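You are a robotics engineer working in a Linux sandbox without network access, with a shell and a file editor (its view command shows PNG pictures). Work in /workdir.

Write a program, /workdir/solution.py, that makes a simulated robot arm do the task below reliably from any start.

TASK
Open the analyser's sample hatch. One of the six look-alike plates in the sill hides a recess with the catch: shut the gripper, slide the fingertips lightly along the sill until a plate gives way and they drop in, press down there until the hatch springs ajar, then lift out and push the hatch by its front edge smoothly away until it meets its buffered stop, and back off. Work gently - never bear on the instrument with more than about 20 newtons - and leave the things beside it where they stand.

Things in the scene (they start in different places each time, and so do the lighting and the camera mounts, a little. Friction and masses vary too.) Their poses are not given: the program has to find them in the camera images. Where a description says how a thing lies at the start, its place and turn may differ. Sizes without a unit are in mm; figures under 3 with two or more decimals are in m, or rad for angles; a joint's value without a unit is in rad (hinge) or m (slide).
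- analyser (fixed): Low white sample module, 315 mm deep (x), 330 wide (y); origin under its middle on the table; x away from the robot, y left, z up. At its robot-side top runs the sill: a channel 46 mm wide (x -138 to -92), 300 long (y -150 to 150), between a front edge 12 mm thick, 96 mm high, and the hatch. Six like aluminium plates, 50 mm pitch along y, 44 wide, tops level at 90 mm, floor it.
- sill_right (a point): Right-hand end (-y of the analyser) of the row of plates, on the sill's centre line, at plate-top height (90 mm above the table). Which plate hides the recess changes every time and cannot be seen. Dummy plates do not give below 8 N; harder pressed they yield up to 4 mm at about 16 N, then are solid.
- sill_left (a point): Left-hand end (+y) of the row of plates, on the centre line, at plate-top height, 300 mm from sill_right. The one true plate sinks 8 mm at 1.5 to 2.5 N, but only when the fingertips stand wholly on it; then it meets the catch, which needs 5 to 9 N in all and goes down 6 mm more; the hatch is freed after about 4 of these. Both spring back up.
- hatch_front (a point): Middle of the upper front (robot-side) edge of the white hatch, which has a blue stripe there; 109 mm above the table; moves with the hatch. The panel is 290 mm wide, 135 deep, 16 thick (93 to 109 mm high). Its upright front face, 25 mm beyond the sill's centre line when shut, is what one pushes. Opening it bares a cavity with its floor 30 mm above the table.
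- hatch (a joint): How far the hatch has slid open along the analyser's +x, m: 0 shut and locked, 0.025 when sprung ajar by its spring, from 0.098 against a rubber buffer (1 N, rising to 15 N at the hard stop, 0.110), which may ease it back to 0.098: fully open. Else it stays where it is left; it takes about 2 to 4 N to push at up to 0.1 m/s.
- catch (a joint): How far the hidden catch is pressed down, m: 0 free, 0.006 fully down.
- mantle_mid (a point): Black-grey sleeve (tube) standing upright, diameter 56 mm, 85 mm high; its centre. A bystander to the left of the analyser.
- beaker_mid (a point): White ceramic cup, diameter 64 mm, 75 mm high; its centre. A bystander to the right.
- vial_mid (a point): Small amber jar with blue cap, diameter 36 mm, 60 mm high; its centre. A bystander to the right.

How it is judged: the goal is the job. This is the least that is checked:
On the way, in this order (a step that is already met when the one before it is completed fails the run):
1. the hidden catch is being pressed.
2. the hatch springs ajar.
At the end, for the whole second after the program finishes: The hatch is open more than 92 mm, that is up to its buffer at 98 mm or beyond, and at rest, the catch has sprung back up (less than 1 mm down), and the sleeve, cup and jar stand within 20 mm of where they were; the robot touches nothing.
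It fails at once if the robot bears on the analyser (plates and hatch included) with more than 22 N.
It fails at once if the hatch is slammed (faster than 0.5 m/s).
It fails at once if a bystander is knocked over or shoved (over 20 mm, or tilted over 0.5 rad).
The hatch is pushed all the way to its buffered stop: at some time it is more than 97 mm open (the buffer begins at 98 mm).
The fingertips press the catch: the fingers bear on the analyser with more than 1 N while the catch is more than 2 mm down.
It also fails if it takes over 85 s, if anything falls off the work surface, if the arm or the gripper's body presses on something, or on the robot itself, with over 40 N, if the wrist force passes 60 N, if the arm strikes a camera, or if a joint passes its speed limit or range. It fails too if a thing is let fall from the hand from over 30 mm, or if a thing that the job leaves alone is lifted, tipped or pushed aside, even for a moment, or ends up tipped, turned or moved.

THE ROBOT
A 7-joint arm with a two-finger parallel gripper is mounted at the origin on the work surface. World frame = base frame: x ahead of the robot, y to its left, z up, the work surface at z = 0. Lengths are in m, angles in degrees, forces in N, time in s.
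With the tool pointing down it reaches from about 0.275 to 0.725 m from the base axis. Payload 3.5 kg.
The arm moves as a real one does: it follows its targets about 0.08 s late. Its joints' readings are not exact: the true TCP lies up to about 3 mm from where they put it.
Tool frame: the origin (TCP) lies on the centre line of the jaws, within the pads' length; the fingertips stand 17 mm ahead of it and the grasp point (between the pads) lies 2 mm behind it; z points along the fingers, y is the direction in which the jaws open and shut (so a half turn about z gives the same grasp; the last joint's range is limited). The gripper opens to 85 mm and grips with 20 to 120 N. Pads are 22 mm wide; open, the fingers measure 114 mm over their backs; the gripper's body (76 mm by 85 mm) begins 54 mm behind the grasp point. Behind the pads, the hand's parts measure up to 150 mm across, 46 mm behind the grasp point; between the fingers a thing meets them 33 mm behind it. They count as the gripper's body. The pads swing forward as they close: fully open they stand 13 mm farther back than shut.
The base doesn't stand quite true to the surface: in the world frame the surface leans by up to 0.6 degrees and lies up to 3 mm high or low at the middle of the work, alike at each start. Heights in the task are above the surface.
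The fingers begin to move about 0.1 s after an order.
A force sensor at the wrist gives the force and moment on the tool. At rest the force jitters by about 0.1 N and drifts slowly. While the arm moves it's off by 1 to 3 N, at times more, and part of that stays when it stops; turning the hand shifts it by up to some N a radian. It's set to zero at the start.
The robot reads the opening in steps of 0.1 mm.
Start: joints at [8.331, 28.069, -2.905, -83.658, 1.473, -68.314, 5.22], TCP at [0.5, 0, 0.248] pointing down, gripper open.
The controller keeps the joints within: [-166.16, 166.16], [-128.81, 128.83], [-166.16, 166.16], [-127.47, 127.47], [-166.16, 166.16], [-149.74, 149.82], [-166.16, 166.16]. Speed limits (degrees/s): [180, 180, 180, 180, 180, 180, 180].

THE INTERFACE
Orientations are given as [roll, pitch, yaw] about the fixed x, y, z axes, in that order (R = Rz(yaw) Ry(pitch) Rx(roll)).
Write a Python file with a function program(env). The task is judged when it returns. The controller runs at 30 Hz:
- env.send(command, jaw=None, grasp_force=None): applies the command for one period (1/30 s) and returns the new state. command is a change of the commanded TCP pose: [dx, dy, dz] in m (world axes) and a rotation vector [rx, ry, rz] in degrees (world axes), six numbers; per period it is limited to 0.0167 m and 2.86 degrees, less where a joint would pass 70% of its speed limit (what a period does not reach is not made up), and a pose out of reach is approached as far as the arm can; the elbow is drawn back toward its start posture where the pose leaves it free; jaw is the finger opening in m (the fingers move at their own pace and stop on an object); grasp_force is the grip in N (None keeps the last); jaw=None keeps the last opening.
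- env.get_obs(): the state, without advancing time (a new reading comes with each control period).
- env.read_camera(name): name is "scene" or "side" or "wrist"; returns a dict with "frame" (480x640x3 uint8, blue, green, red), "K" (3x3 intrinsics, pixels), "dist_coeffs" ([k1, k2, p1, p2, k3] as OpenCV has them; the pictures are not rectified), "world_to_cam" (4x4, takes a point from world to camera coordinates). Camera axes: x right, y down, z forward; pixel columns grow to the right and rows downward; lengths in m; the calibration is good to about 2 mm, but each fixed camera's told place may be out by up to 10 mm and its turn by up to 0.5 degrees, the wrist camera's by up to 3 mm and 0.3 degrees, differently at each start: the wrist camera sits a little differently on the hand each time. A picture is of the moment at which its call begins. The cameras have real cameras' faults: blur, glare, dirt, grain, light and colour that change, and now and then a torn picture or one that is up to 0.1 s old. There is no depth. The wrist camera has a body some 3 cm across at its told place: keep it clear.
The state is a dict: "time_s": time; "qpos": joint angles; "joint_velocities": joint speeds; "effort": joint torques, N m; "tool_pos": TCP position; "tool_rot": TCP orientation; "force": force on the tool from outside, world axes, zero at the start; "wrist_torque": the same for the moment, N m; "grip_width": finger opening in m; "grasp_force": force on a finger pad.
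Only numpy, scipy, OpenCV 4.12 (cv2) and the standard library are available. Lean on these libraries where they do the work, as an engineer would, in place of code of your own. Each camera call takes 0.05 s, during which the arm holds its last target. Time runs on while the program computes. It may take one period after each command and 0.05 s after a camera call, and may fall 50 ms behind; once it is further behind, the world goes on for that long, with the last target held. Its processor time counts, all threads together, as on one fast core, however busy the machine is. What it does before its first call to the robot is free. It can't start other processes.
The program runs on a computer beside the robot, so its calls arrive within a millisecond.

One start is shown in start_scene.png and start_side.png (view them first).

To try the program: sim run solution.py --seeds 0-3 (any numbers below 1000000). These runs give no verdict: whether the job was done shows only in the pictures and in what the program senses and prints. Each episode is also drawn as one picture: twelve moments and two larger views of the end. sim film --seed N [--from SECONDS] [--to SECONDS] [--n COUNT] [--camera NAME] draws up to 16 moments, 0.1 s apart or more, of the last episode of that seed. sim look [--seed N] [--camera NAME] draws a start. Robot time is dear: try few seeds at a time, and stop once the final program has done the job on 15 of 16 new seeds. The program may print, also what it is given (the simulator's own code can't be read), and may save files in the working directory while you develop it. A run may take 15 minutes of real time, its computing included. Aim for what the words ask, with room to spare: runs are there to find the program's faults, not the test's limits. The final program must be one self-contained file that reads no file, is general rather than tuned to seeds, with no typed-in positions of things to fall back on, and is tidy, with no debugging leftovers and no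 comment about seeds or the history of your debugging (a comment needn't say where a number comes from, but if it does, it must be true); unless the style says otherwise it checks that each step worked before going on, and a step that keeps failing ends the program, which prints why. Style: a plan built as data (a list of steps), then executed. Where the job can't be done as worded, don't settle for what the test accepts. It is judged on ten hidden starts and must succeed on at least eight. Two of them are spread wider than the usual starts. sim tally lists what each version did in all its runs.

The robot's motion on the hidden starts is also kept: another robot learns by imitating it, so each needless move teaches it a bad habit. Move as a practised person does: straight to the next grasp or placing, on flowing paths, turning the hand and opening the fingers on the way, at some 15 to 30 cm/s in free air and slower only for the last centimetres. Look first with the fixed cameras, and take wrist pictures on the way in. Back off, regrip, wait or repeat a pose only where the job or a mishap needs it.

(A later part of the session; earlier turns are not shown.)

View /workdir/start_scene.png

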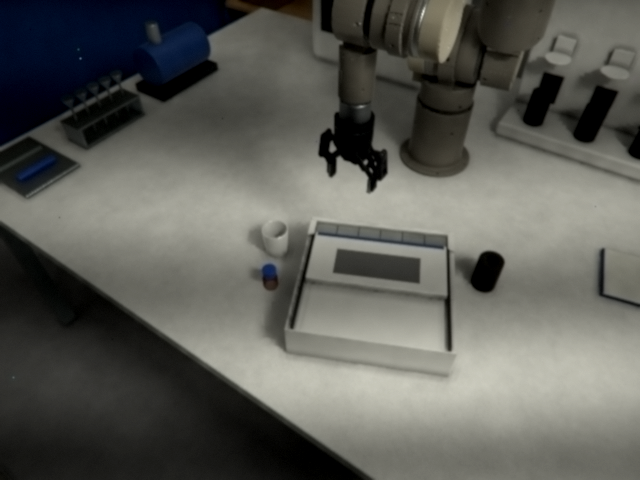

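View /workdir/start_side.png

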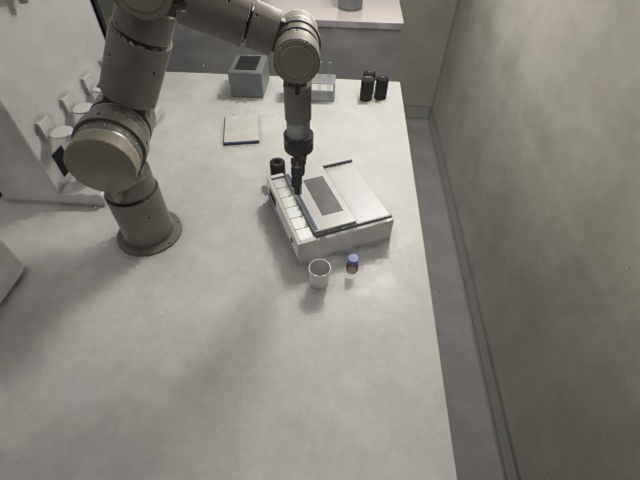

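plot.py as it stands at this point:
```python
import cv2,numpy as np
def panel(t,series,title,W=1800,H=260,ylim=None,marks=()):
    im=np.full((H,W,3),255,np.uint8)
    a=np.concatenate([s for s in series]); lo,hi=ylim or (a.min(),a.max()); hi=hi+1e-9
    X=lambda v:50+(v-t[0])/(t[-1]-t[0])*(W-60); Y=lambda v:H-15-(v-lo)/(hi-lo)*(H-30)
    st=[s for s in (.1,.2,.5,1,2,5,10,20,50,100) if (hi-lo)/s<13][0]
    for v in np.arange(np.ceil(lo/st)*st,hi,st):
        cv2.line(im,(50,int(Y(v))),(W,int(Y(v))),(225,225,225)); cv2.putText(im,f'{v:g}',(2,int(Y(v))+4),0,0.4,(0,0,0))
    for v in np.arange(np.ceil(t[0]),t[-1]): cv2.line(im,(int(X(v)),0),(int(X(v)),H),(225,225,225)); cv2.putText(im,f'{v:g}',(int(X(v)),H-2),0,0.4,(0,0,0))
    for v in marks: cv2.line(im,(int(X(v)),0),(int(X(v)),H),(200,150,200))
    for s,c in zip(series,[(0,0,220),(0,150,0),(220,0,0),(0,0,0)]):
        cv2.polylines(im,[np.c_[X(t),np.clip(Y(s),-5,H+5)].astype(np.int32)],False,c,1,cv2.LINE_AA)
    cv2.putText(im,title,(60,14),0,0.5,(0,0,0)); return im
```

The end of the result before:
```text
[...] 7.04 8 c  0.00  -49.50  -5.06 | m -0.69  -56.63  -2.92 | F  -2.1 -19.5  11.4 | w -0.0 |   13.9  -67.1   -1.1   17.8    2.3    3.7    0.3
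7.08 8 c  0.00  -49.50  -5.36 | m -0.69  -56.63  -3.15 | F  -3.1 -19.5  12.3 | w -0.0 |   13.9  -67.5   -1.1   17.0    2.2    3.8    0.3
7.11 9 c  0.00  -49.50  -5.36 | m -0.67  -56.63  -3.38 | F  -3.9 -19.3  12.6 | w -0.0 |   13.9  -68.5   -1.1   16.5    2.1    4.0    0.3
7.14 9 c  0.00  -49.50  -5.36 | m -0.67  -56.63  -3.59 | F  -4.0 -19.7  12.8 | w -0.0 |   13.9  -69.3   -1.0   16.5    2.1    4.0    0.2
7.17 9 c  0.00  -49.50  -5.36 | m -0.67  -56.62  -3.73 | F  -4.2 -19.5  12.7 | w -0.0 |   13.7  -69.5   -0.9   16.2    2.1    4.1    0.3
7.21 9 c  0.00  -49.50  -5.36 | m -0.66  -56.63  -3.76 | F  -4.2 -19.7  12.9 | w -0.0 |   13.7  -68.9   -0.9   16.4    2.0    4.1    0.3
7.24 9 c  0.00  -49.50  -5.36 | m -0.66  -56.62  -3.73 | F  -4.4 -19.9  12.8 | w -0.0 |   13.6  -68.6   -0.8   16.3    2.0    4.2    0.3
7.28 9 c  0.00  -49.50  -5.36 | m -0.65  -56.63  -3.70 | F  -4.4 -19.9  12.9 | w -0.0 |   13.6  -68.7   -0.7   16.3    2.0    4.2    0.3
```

```bash
cd /workdir; cat > solution.py <<'E'
"""Open the analyser's sample hatch: find the sill, feel for the plate that gives, press, push.

Units are metres, radians, newtons and seconds.  Positions are mostly given in the sill frame:
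origin in the middle of the row of plates at plate-top height, x towards the hatch, y along the
sill, z up.
"""
from collections import namedtuple

import cv2
import numpy as np
from scipy.interpolate import BSpline
from scipy.ndimage import gaussian_filter1d
from scipy.optimize import least_squares
from scipy.spatial.transform import Rotation

cv2.setNumThreads(1)

# The analyser
PLATE_HEIGHT = 0.090
PLATE_PITCH = 0.050
END_PLATE = 0.125                   # |y| of the outermost plates' centres
PLATE_TRAVEL = 0.008                # of the true plate, before it meets the catch
CATCH_RELEASE = 0.004
CATCH_TRAVEL = 0.006
HATCH_TOP = 0.019
HATCH_FRONT = 0.025
AJAR = 0.025
BUFFER = 0.098
WINDOW = (0.071, 0.141, 0.090)      # marks on the shut hatch: x from, x to, half width
STRIPE = (0.028, 0.037, 0.140)

# The hand
DT = 1 / 30
TIP_AHEAD = 0.017
PAD_HALF_WIDTH = 0.011
GRIP_FORCE = 40
EASY_REACH = 0.690                  # further out, the hand leans to spare the arm
HAND_LENGTH = 0.30
MAX_LEAN = np.radians(16)
SKID_TILT = np.radians(4)           # raises the fingertips' leading edge over the seams

# Motion
ACCELERATION = 0.6
FREE_SPEED = 0.25
HOVER_SPEED = 0.08
TOUCH_SPEED = 0.012
SLIDE_SPEED = 0.040
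PUSH_SPEED = 0.075
HOVER = 0.030                       # fingertips clear of the hatch top
PUSH_HEIGHT = 0.009                 # fingertips half way down the hatch's front face

# Forces
SLIDE_FORCE = 4.8                   # sinks the true plate but not a dummy
SLIDE_GAIN = 0.0001                 # m per period and newton
FIRM = 3.8                          # more than the true plate can bear
PRESS_LIMIT = 12.0
FORCE_LIMIT = 17.0


class StepFailed(Exception):
    """A step did not do what it should; the message says why."""


def ease(share):
    share = np.clip(share, 0, 1)
    return share * share * (3 - 2 * share)


def braking_speed(distance, deceleration, end_speed=0.0):
    return np.sqrt(end_speed ** 2 + 2 * deceleration * max(distance, 0))


class Sill:
    """A pose of the sill frame in the world."""

    def __init__(self, origin, yaw):
        self.origin, self.yaw = np.asarray(origin, float), yaw
        self.axes = Rotation.from_euler("z", yaw).as_matrix()

    def to_world(self, point):
        return np.asarray(point) @ self.axes.T + self.origin

    def to_local(self, point):
        return (point - self.origin) @ self.axes

    def moved(self, shift, turn=0.0):
        return Sill(self.to_world(shift), self.yaw + turn)

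    def distance(self, other):
        """The larger of the offsets at the two end plates."""
        ends = [(0, -END_PLATE, 0), (0, END_PLATE, 0)]
        return np.linalg.norm(self.to_world(ends) - other.to_world(ends), axis=1).max()

    @staticmethod
    def mean(sills):
        return Sill(np.mean([s.origin for s in sills], axis=0), np.mean([s.yaw for s in sills]))


# ---------------------------------------------------------------------------------- vision

class Picture:
    """A camera picture as two layers: darkness (shows the window) and blueness (the stripe)."""

    def __init__(self, shot):
        self.K, self.distortion = np.asarray(shot["K"]), np.asarray(shot["dist_coeffs"], float)
        self.world_to_cam = np.asarray(shot["world_to_cam"])
        self.position = np.linalg.inv(self.world_to_cam)[:3, 3]
        self.frame = cv2.GaussianBlur(shot["frame"].astype(np.float32), (0, 0), 0.8)

    def sample(self, points):
        """Both layers at a 2-D array of world points, and which of the points are in view."""
        rays = points @ self.world_to_cam[:3, :3].T + self.world_to_cam[:3, 3]
        rays /= np.maximum(rays[..., 2:], 1e-3)
        k1, k2, p1, p2, k3 = self.distortion
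        a, b = rays[..., 0], rays[..., 1]
        r2 = a * a + b * b
        radial = 1 + r2 * (k1 + r2 * (k2 + r2 * k3))
        u = self.K[0, 0] * (a * radial + 2 * p1 * a * b + p2 * (r2 + 2 * a * a)) + self.K[0, 2]
        v = self.K[1, 1] * (b * radial + 2 * p2 * a * b + p1 * (r2 + 2 * b * b)) + self.K[1, 2]
        height, width = self.frame.shape[:2]
        seen = (r2 < 1.3) & (u > 2) & (u < width - 3) & (v > 2) & (v < height - 3)
        bgr = np.log(8 + cv2.remap(self.frame, u.astype(np.float32), v.astype(np.float32),
                                   cv2.INTER_LINEAR, borderMode=cv2.BORDER_REPLICATE))
        return np.dstack([-bgr[..., 1], bgr[..., 0] - bgr[..., 2]]), seen


def gradient(layer):
    return np.dstack([cv2.Sobel(layer, cv2.CV_32F, 0, 1), cv2.Sobel(layer, cv2.CV_32F, 1, 0)]) / 8


class HatchSearch:
    """Finds the hatch anywhere in a fixed camera's picture, by matching in a view from above."""

    CELL = 0.005
    HALF = 32
    CENTRE = np.array([0.09, 0, HATCH_TOP])
    MIN_SCORE = 75

    def __init__(self):
        self.view = self.grid(np.arange(0.25, 1.0, self.CELL), np.arange(-0.55, 0.55, self.CELL),
                              PLATE_HEIGHT + HATCH_TOP)
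        span = np.arange(-self.HALF, self.HALF + 1) * self.CELL
        self.templates = []
        for yaw in np.radians(np.arange(-48, 49, 4)):
            local = Sill((0, 0, 0), yaw).to_local(self.grid(span, span, 0)) + self.CENTRE
            x, y = local[..., 0], local[..., 1]
            marks = [((x > x0) & (x < x1) & (abs(y) < half)).astype(np.float32)
                     for x0, x1, half in (WINDOW, STRIPE)]
            edges = [gradient(cv2.GaussianBlur(mark, (0, 0), 1.0)) for mark in marks]
            self.templates.append((yaw, np.dstack(edges)))

    @staticmethod
    def grid(xs, ys, z):
        return np.stack(np.meshgrid(xs, ys, [z], indexing="ij"), axis=-1)[:, :, 0]

    def best(self, picture):
        """The best match's score and sill pose."""
        layers, seen = picture.sample(self.view)
        slopes = [gradient(layer) for layer in cv2.split(layers)]
        edges = np.dstack([g / np.sqrt((g * g).sum(axis=2, keepdims=True) + 0.05 ** 2)
                           for g in slopes]) * seen[..., None]
        matches = []
        for yaw, template in self.templates:
            _, score, _, (col, row) = cv2.minMaxLoc(cv2.matchTemplate(edges, template, cv2.TM_CCORR))
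            matches.append((score, yaw, row, col))
        score, yaw, row, col = max(matches)
        return score, Sill(self.view[row + self.HALF, col + self.HALF], yaw).moved(-self.CENTRE)


class Outline:
    """Points round the window and the stripe, to be laid onto the edges in a picture."""

    STEP = 0.0005

    def __init__(self):
        rows = []
        for layer, (x0, x1, half) in enumerate((WINDOW, STRIPE)):
            for y in np.arange(-half + 0.005, half, 0.010):
                rows += [(x0, y, HATCH_TOP, 1, 0, 0, layer), (x1, y, HATCH_TOP, -1, 0, 0, layer)]
            for x in np.linspace(x0 + 0.003, x1 - 0.003, (14, 4)[layer]):
                rows += [(x, -half, HATCH_TOP, 0, 1, 0, layer), (x, half, HATCH_TOP, 0, -1, 0, layer)]
        rows = np.array(rows)
        self.points, self.inward, self.layer = rows[:, :3], rows[:, 3:6], rows[:, 6].astype(int)

    def contrast(self, picture, sill, reach, blur):
        """Offsets along each point's inward normal, and the strength of an edge at each."""
        count = round(reach / self.STEP)
        offsets = np.arange(-count, count + 1) * self.STEP
        lines = self.points[:, None] + offsets[:, None] * self.inward[:, None]
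        layers, seen = picture.sample(sill.to_world(lines))
        profiles = layers[np.arange(len(lines)), :, self.layer]
        sigma = blur / self.STEP
        rise = gaussian_filter1d(profiles, sigma, axis=1, order=1, mode="nearest") * sigma * 2.5
        return offsets, rise * seen

    def shift(self, picture, sill, axis, reach):
        """The shift along one axis that most points vote for, and about how many do."""
        offsets, rise = self.contrast(picture, sill, reach, 0.0015)
        strength, sense = np.tanh(rise / 0.4), self.inward[:, axis]
        votes = strength[sense > 0].sum(axis=0) + strength[sense < 0].sum(axis=0)[::-1]
        return offsets[votes.argmax()], votes.max()

    def fit(self, picture, sill, blur, free_height):
        """The sill pose refined from a guess, and how many points agree along x and along y."""
        for axis in (0, 1):
            sill = sill.moved(np.eye(3)[axis] * self.shift(picture, sill, axis, 0.030)[0])
        for reach in (0.008, 0.004):
            offsets, rise = self.contrast(picture, sill, reach, blur)
            found, clear = offsets[rise.argmax(axis=1)], rise.max(axis=1) > 0.1
            if clear.sum() < 10:
                return sill, (0, 0)
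            rays = self.points - sill.to_local(picture.position)
            effect = np.c_[self.inward[:, :2],
                           (rays * self.inward).sum(axis=1) / -rays[:, 2] * free_height,
                           np.cross(self.points, self.inward)[:, 2]]
            change = least_squares(lambda c: np.r_[(effect @ c - found)[clear], 0.05 * c[2]],
                                   np.zeros(4), loss="cauchy", f_scale=blur).x
            sill = sill.moved(change[:3], change[3])
        agree = clear & (abs(effect @ change - found) < blur)
        return sill, np.abs(self.inward[agree, :2]).sum(axis=0)


# ---------------------------------------------------------------------------------- motion

class Hand:
    """Moves the shut fingertips and reads their place and the force on them, in world axes."""

    def __init__(self, env):
        self.env = env
        self.zero = np.zeros(3)
        self.speed = 0.0
        self.read(env.get_obs())
        self.target, self.rotation = self.tip, self.measured_rotation

    @staticmethod
    def tip_offset(rotation):
        """From the TCP to the middle of the fingertips, at the height of their lower corner."""
        axes = rotation.as_matrix()
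        return axes[:, 2] * TIP_AHEAD - (0, 0, PAD_HALF_WIDTH * abs(axes[2, 0]))

    def read(self, state):
        self.measured_rotation = Rotation.from_euler("xyz", state["tool_rot"], degrees=True)
        self.tip = state["tool_pos"] + self.tip_offset(self.measured_rotation)
        self.force = state["force"] - self.zero
        self.opening = state["grip_width"]

    def step(self, target, rotation=None, guarded=True):
        rotation = self.rotation if rotation is None else rotation
        shift = target - self.tip_offset(rotation) - self.target + self.tip_offset(self.rotation)
        turn = (rotation * self.rotation.inv()).as_rotvec(degrees=True)
        self.speed = np.linalg.norm(target - self.target) / DT
        self.target, self.rotation = target, rotation
        self.read(self.env.send([*shift, *turn], jaw=0.0, grasp_force=GRIP_FORCE))
        if guarded and np.linalg.norm(self.force) > FORCE_LIMIT:
            raise StepFailed(f"the hand met {np.linalg.norm(self.force):.0f} N")

    def route(self, corners, speed, end_speed=0.0, rotation=None):
        """Yields target, rotation and distance to go for each period of a rounded path."""
        corners = np.vstack([self.target, *corners])
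        degree = min(2, len(corners) - 1)
        knots = np.r_[[0] * degree, np.linspace(0, 1, len(corners) - degree + 1), [1] * degree]
        path = BSpline(knots, corners, degree)(np.linspace(0, 1, 200))
        along = np.r_[0, np.linalg.norm(np.diff(path, axis=0), axis=1).cumsum()]
        start = self.rotation
        turn = np.zeros(3) if rotation is None else (rotation * start.inv()).as_rotvec()
        done, pace, length = 0.0, self.speed, along[-1]
        while done < length:
            pace = min(speed, pace + ACCELERATION * DT,
                       braking_speed(length - done - pace * DT / 2, ACCELERATION, end_speed))
            done += max(pace, 0.005) * DT
            target = np.array([np.interp(done, along, column) for column in path.T])
            if end_speed and done > length:
                target += (path[-1] - path[-2]) * (done - length) / (along[-1] - along[-2])
            yield target, Rotation.from_rotvec(turn * ease(done / length)) * start, length - done

    def glide(self, corners, speed, end_speed=0.0, rotation=None, guarded=True):
        for target, attitude, _ in self.route(corners, speed, end_speed, rotation):
            self.step(target, attitude, guarded)


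# ---------------------------------------------------------------------------------- the job

class Job:
    """The steps of the job, and what they have learnt so far."""

    def __init__(self, env):
        self.search, self.outline = HatchSearch(), Outline()
        self.env, self.hand = env, Hand(env)
        self.sill = None
        self.fixes = []             # sill poses from the wrist camera
        self.sill_known = False     # two of them agree
        self.heading = 1            # of the slide, along y
        self.plate = None           # y of the centre of the plate being tried
        self.top = 0.0              # height of the plate tops, as felt
        self.dropped_in = False
        self.opening = 0.0          # of the hatch

    @property
    def tip(self):
        return self.sill.to_local(self.hand.tip)

    @property
    def target(self):
        return self.sill.to_local(self.hand.target)

    @property
    def force(self):
        return self.hand.force @ self.sill.axes

    def step(self, target, rotation=None):
        self.hand.step(self.sill.to_world(target), rotation)

    def attitude(self, places, tilt=0.0):
        """Jaws along the sill, the fingers leaning outwards as far as these places need."""
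        reach = np.linalg.norm(self.sill.to_world(places)[:, :2], axis=1).max()
        lean = np.clip((reach - EASY_REACH) / HAND_LENGTH, 0, MAX_LEAN)
        return Rotation.from_euler("xyz", [np.pi + tilt, -lean, self.sill.yaw])

    def picture(self, camera):
        return Picture(self.env.read_camera(camera))

    def take_fix(self):
        """Refine the sill's pose with a wrist picture; two fixes that agree settle it."""
        fix, (along_x, along_y) = self.outline.fit(self.picture("wrist"), self.sill, 0.001, True)
        if along_x < 20 or along_y < 3 or abs(fix.origin[2] - PLATE_HEIGHT) > 0.015:
            return
        alike = [other for other in self.fixes if fix.distance(other) < 0.004]
        self.fixes.append(fix)
        self.sill, self.sill_known = Sill.mean(alike + [fix]), bool(alike)

    def see_opening(self, expected, reach):
        """How far the wrist camera sees the hatch open, or None if it does not see it."""
        guess = self.sill.moved((expected, 0, 0))
        shift, votes = self.outline.shift(self.picture("wrist"), guess, 0, reach)
        return expected + shift if votes > 8 else None

    def find_analyser(self):
        found = []
        for picture in [self.picture("scene"), self.picture("side")]:
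            score, sill = self.search.best(picture)
            if score > HatchSearch.MIN_SCORE:
                found.append((score, self.outline.fit(picture, sill, 0.002, False)[0]))
        if not found:
            raise StepFailed("neither fixed camera shows the hatch")
        best = max(found, key=lambda match: match[0])[1]
        self.sill = Sill.mean([sill for _, sill in found if sill.distance(best) < 0.035])
        self.take_fix()

    def reach_sill(self):
        """Shut the gripper on the way to the nearer end plate, aiming with the wrist camera."""
        self.heading = 1 if self.tip[1] < 0 else -1
        self.plate = -self.heading * END_PLATE
        hover = np.array([0, self.plate + self.heading * 0.002, HOVER])
        rotation = self.attitude([(0, -END_PLATE, 0), (0, END_PLATE, 0)], self.heading * SKID_TILT)
        corners = self.sill.to_world([hover + (0, 0, 0.045), hover])
        correction, picture_marks = np.zeros(3), [0.035, 0.012]
        for target, attitude, to_go in self.hand.route(corners, FREE_SPEED, HOVER_SPEED, rotation):
            correction += 0.3 * (self.sill.to_world(hover) - corners[-1] - correction)
            self.hand.step(target + correction, attitude)
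            if not self.sill_known and picture_marks and to_go < picture_marks[0]:
                picture_marks.pop(0)
                self.take_fix()
        for _ in range(5):
            if self.sill_known:
                break
            self.hand.glide([self.sill.to_world(hover)], HOVER_SPEED)
            self.take_fix()
        if not self.sill_known:
            raise StepFailed("the wrist camera does not show the hatch's marks")
        if np.linalg.norm((self.target - hover)[:2]) > 0.004:
            self.hand.glide([self.sill.to_world(hover)], HOVER_SPEED)
        if self.hand.opening > 0.004:
            raise StepFailed("the gripper has not shut")

    def touch_down(self):
        """Lower the fingertips until something bears them, and tell a dummy from the catch."""
        spot = np.array([0, self.plate + self.heading * 0.002])
        heights, forces, speed = [], [], self.hand.speed
        in_air = []
        while True:
            target = self.target
            speed = min(speed + ACCELERATION * DT,
                        braking_speed(target[2] - 0.008, 0.14, TOUCH_SPEED))
            self.step([*(target[:2] + 0.3 * (spot - target[:2])), target[2] - speed * DT])
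            if self.tip[2] > 0.006:
                in_air.append(self.hand.force + self.hand.zero)
                self.hand.zero = np.median(in_air[-10:], axis=0)
            heights.append(self.tip[2])
            forces.append(self.force[2])
            if forces[-1] > FIRM:
                break
            if target[2] < -0.018:
                raise StepFailed("nothing bears the fingertips where the plate should be")
        contact = heights[-1]
        if contact > 0.008:
            raise StepFailed("the fingertips met something above the plates")
        # The catch lies 8 mm deep and comes after a run at about 2 N: weigh both signs.
        run = [f for z, f in zip(heights, forces) if 0.001 < z - contact < 0.006]
        self.dropped_in = np.mean(run) / 1.9 - contact / PLATE_TRAVEL > 0.9
        self.top = contact + PLATE_TRAVEL * self.dropped_in
        self.step([*self.target[:2], contact - 0.0003])

    def slide(self):
        """Slide lightly along the sill, passing no plate's middle until it has proved firm."""
        if self.dropped_in:
            return
        self.plate += self.heading * PLATE_PITCH
        speed, bearing = 0.0, SLIDE_FORCE
        for _ in range(round(25 / DT)):
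            tip, target, force = self.tip, self.target, self.force
            bearing = (bearing + force[2]) / 2
            if min(bearing, force[2]) > FIRM:
                self.top += 0.3 * (tip[2] - self.top)
                if (tip[1] - self.plate) * self.heading > -0.012:
                    self.plate += self.heading * PLATE_PITCH
                    if abs(self.plate) > END_PLATE + 0.001:
                        raise StepFailed("no plate gave way")
            elif tip[2] < self.top - 0.002 and abs(tip[1] - self.plate) < 0.015:
                self.dropped_in = True
                return
            if -force[1] * self.heading > 6 + max(force[2], 0):
                raise StepFailed("the fingertips ran into an edge")
            to_go = (self.plate - target[1]) * self.heading + 0.003
            speed = min(SLIDE_SPEED, speed + 0.15 * DT, braking_speed(to_go - speed * DT, 0.2))
            rise = np.clip(SLIDE_GAIN * (force[2] - SLIDE_FORCE), -0.0004, 0.0004)
            self.step(target + (0, self.heading * speed * DT, rise))
        raise StepFailed("the slide does not get on")

    def press_catch(self):
        """Press until the wrist camera sees the hatch spring, short of the catch's hard stop."""
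        release = self.top - PLATE_TRAVEL - CATCH_RELEASE
        bottom = self.top - PLATE_TRAVEL - CATCH_TRAVEL
        speed, looks = TOUCH_SPEED, 0
        for _ in range(round(6 / DT)):
            tip, target = self.tip, self.target
            if tip[2] < release or self.force[2] > PRESS_LIMIT:
                opening = self.see_opening(AJAR / 2, AJAR)
                if opening is not None and opening > 0.008:
                    self.opening = AJAR
                    return
                looks += 1
                if looks > 20:
                    break
            speed = min(speed + 0.1 * DT, 0.020, braking_speed(target[2] - release, 0.03, 0.008))
            stopped = self.force[2] > PRESS_LIMIT or tip[2] < bottom + 0.0007
            across = np.clip(0.2 * (self.plate - target[1]), -0.001, 0.001)
            if (self.plate - target[1]) * self.heading < 0 or self.force[2] > FIRM:
                across = 0
            self.step(target + (0, across, 0 if stopped else -speed * DT))
        raise StepFailed("the hatch did not spring ajar")

    def meet_hatch(self):
        """Lift out of the recess and sweep on to the hatch's front face."""
        x, y, z = self.target
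        level = self.top + PUSH_HEIGHT
        face = HATCH_FRONT + self.opening - PAD_HALF_WIDTH
        lane = np.clip(y, -END_PLATE + 0.010, END_PLATE - 0.010)
        corners = [(x, y, level + 0.002 * (z < level)), (face - 0.028, lane, level),
                   (face - 0.003, lane, level)]
        self.hand.glide(self.sill.to_world(corners), 0.10, 0.04)
        if abs(self.tip[2] - level) > 0.004:
            raise StepFailed("the fingertips are not level with the hatch's front face")

    def push_hatch(self):
        """Push smoothly, slowing before the buffer, until the buffer pushes back."""
        start, lane, level = self.target
        at_buffer = HATCH_FRONT + BUFFER - PAD_HALF_WIDTH
        first = self.hand.rotation
        turn = (self.attitude([(at_buffer + 0.005, lane, 0)]) * first.inv()).as_rotvec()
        speed, drag, resistance = self.hand.speed, [3.0], 0.0
        while True:
            x = self.target[0]
            speed = min(PUSH_SPEED, speed + 0.2 * DT, braking_speed(at_buffer - x, 0.15, 0.015))
            share = ease((x - start) / max(at_buffer - start, 0.05))
            self.step([x + speed * DT, lane, level], Rotation.from_rotvec(turn * share) * first)
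            resistance = (resistance - self.force[0]) / 2
            beyond = self.tip[0] - at_buffer
            if beyond < -0.006:
                drag.append(resistance)
                if resistance > PRESS_LIMIT:
                    raise StepFailed("the hatch sticks before its buffer")
            elif resistance > np.median(drag[-20:]) + 3.0:
                return
            if beyond > 0.009 or x > at_buffer + 0.018:
                raise StepFailed("the hatch's buffer was not felt")

    def back_off(self):
        """Draw back and up, and check that the hatch stands at its buffer."""
        here = self.target
        self.hand.speed = 0.0
        self.hand.glide(self.sill.to_world([here + (-0.020, 0, 0.004), here + (-0.035, 0, 0.055)]), 0.18)
        for _ in range(4):
            self.hand.step(self.hand.target)
            opening = self.see_opening(0.070, 0.055)
            if opening is not None and opening > BUFFER - 0.003:
                print(f"The hatch stands {opening * 1000:.0f} mm open.")
                return
        if opening is None:
            raise StepFailed("the wrist camera does not show the hatch")
        self.opening = opening
        raise StepFailed(f"the hatch is only {opening * 1000:.0f} mm open")

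    def withdraw(self):
        """After a failure, take the load off and rise clear of the analyser."""
        if self.sill is None or self.tip[2] > HOVER - 0.005:
            return
        self.hand.step(self.hand.tip, guarded=False)
        self.hand.speed = 0.0
        relief = np.clip(self.force * (0.0003, 0.0003, 0), -0.003, 0.003)
        clear = self.target + relief
        corners = [clear + (0, 0, 0.002), (*clear[:2], HOVER + 0.010)]
        self.hand.glide(self.sill.to_world(corners), HOVER_SPEED, guarded=False)


Step = namedtuple("Step", "name action retry_from")

PLAN = [
    Step("find the analyser", Job.find_analyser, "find the analyser"),
    Step("reach the sill", Job.reach_sill, "reach the sill"),
    Step("touch down", Job.touch_down, "reach the sill"),
    Step("slide along the sill", Job.slide, "reach the sill"),
    Step("press the catch", Job.press_catch, "reach the sill"),
    Step("meet the hatch", Job.meet_hatch, "meet the hatch"),
    Step("push the hatch", Job.push_hatch, "back off"),
    Step("back off", Job.back_off, "meet the hatch"),
]
MAX_FAILURES = 3


def program(env):
    job = Job(env)
    names = [step.name for step in PLAN]
    failures = dict.fromkeys(names, 0)
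    index = 0
    while index < len(PLAN):
        step = PLAN[index]
        try:
            step.action(job)
            index += 1
        except StepFailed as reason:
            print(f"Step '{step.name}' failed: {reason}.")
            job.withdraw()
            failures[step.name] += 1
            if failures[step.name] == MAX_FAILURES:
                print("It keeps failing, so the job is given up.")
                return
            index = names.index(step.retry_from)
E
cat > harness.py <<'E'

import pickle, hashlib
_program = program
class _Env:
    def __init__(s, env): s.env=env; s.log=[]; s.shots=[]; s.job=None; s.ph=0; s.tag=None
    def get_obs(s): return s.env.get_obs()
    def read_camera(s,n):
        r=s.env.read_camera(n); s.shots.append((n,s.ph,r,s.env.get_obs()['time_s']))
        if s.tag is None: s.tag=hashlib.md5(r['world_to_cam'].tobytes()).hexdigest()[:6]
        return r
    def send(s,*a,**k):
        o=s.env.send(*a,**k); j=s.job; j.hand.read(o)
        s.log.append([o['time_s'],s.ph,*j.target,*j.tip,*j.force,j.top,j.plate or 0,*o['qpos'],*o['tool_pos'],*j.hand.zero]); return o
def program(env):
    e=_Env(env)
    def wrap(i,f):
        def g(job):
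            e.job=job; e.ph=i; return f(job)
        return g
    for i,s in enumerate(PLAN): PLAN[i]=s._replace(action=wrap(i,s.action))
    try: _program(e)
    finally:
        j=e.job; L=np.array(e.log)
        pickle.dump(dict(log=L,shots=e.shots,sill=(j.sill.origin,j.sill.yaw)),open(f'data/r{e.tag}.pkl','wb'))
        print(e.tag,'sill',(j.sill.origin*1e3).round(1),round(np.degrees(j.sill.yaw),1),'head',j.heading,'plate',round(j.plate,3),'top',round(j.top*1e3,1))
        print('fixes',[((j.sill.to_local(f.origin)*1e3).round(1).tolist(),round(float(np.degrees(f.yaw-j.sill.yaw)),2)) for f in j.fixes])
        print('peak/dur',[(int(p),round(float(np.linalg.norm(L[L[:,1]==p,8:11],axis=1).max()),1),round(float(np.ptp(L[L[:,1]==p,0])),1)) for p in np.unique(L[:,1])],'q4max',L[:,16].max().round(0))
E
cat > p3.py <<'E'
import pickle,sys
from plot import *
out=[]
for n in sys.argv[1:]:
    d=pickle.load(open(f'data/r{n}.pkl','rb'));L=d['log'];t=L[:,0];mk=t[1:][np.diff(L[:,1])!=0]
    v=np.r_[0,np.linalg.norm(np.diff(L[:,5:8],axis=0),axis=1)/np.diff(t)]
    out+=[panel(t,[L[:,8],L[:,9],L[:,10]],n+' F',marks=mk,ylim=(-12,14),H=220),panel(t,[L[:,4]*1e3,L[:,7]*1e3,L[:,11]*1e3,v*50-15],'z cmd/meas/top, speed',ylim=(-15,14),marks=mk,H=220)]
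cv2.imwrite('data/p.png',np.vstack(out))
E
cat > t3.py <<'E'
from solution import *
import pickle,glob,time
S,O=HatchSearch(),Outline()
for f in sorted(glob.glob('data/g*.pkl')):
    d=pickle.load(open(f,'rb')); s=f[6:12]; ps=[]
    for c in ('scene','side'):
        t=time.process_time(); pic=Picture(d[c]); m,p=S.best(pic); p,n=O.fit(pic,p,0.002,False); t=time.process_time()-t; ps.append(p)
        s+=f' | {m:.0f} {t:.2f}s {(p.origin[:2]*1e3).round(0)} {np.degrees(p.yaw):.1f} {n}'
    t=time.process_time();p,n=O.fit(Picture(d['wrist']),Sill.mean(ps),0.001,True);t=time.process_time()-t
    print(s,f'| W {t:.3f}s {(p.origin*1e3).round(1)} {np.degrees(p.yaw):.1f} {n}')
E
python3 t3.py
```

```text
00d520 | 118 0.13s [449. -61.] -14.6 [36. 28.] | 123 0.12s [445. -74.] -14.8 [91. 32.] | W 0.010s [446.  -71.5  91.2] -15.1 [91. 29.]
16b60d | 101 0.12s [557.  98.] -18.1 [36. 28.] | 122 0.12s [560. 101.] -17.9 [89. 28.] | W 0.009s [566.9  98.8  88.5] -18.1 [70. 17.]
1dc03a | 129 0.12s [579.  52.] 8.9 [89. 36.] | 124 0.12s [583.  56.] 9.1 [90. 32.] | W 0.008s [588.6  47.1  91.4] 9.1 [58.  8.]
2954bf | 124 0.12s [491.  23.] 5.8 [50. 28.] | 98 0.12s [490.  21.] 6.0 [44. 25.] | W 0.010s [491.4  18.3  92.9] 6.1 [92. 36.]
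319ef3 | 99 0.12s [ 480. -136.] -5.0 [36. 28.] | 113 0.12s [ 479. -123.] -5.5 [92. 32.] | W 0.007s [ 473.6 -137.2   92.3] -5.3 [65. 18.]
44924f | 118 0.12s [501. -42.] 21.1 [36. 28.] | 123 0.12s [503. -46.] 20.9 [91. 28.] | W 0.009s [498.2 -44.8  92.2] 21.1 [88. 33.]
636502 | 123 0.12s [539. 196.] -1.4 [59. 28.] | 121 0.12s [529. 187.] -1.3 [87. 28.] | W 0.008s [528.8 197.5  88.3] -1.3 [51. 14.]
7c0619 | 121 0.12s [540.  53.] -6.3 [47. 28.] | 109 0.12s [537.  54.] -6.4 [56. 28.] | W 0.009s [544.9  44.7  92.2] -6.9 [74. 20.]
9b33da | 93 0.12s [555.  68.] -14.1 [36. 28.] | 119 0.12s [560.  83.] -13.9 [91. 28.] | W 0.008s [557.1  70.7  89.3] -14.3 [74. 17.]
a1091f | 118 0.12s [508. -42.] -6.1 [59. 28.] | 112 0.12s [504. -32.] -5.9 [84. 28.] | W 0.008s [506.2 -49.9  89. ] -6.0 [85. 34.]
b55dfd | 114 0.12s [545. 154.] 10.8 [47. 28.] | 125 0.12s [529. 160.] 11.3 [90. 28.] | W 0.007s [541.  150.8  90.8] 10.8 [62.  8.]
c615dd | 119 0.12s [501. -63.] -10.6 [36. 28.] | 114 0.12s [510. -58.] -10.5 [82. 28.] | W 0.009s [512.8 -62.   90.8] -10.5 [78. 24.]
cb83fc | 105 0.12s [564.  -7.] 8.9 [36. 28.] | 73 0.12s [573.  -8.] 9.0 [23. 12.] | W 0.008s [561.3 -21.   90.5] 8.5 [74. 14.]
cc1743 | 126 0.12s [578.  53.] -4.3 [62. 32.] | 121 0.12s [576.  68.] -4.8 [89. 28.] | W 0.009s [581.6  57.2  89.3] -5.0 [60.  8.]
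ce1013 | 127 0.12s [583.  96.] 0.8 [87. 28.] | 123 0.12s [579.  86.] 0.5 [89. 28.] | W 0.008s [575.7  92.7  87.6] 0.8 [74.  4.]
d713ba | 130 0.12s [496. 117.] -1.1 [53. 28.] | 98 0.12s [495. 122.] -1.1 [34. 16.] | W 0.009s [501.1 111.3  92.6] -1.2 [87. 32.]
```

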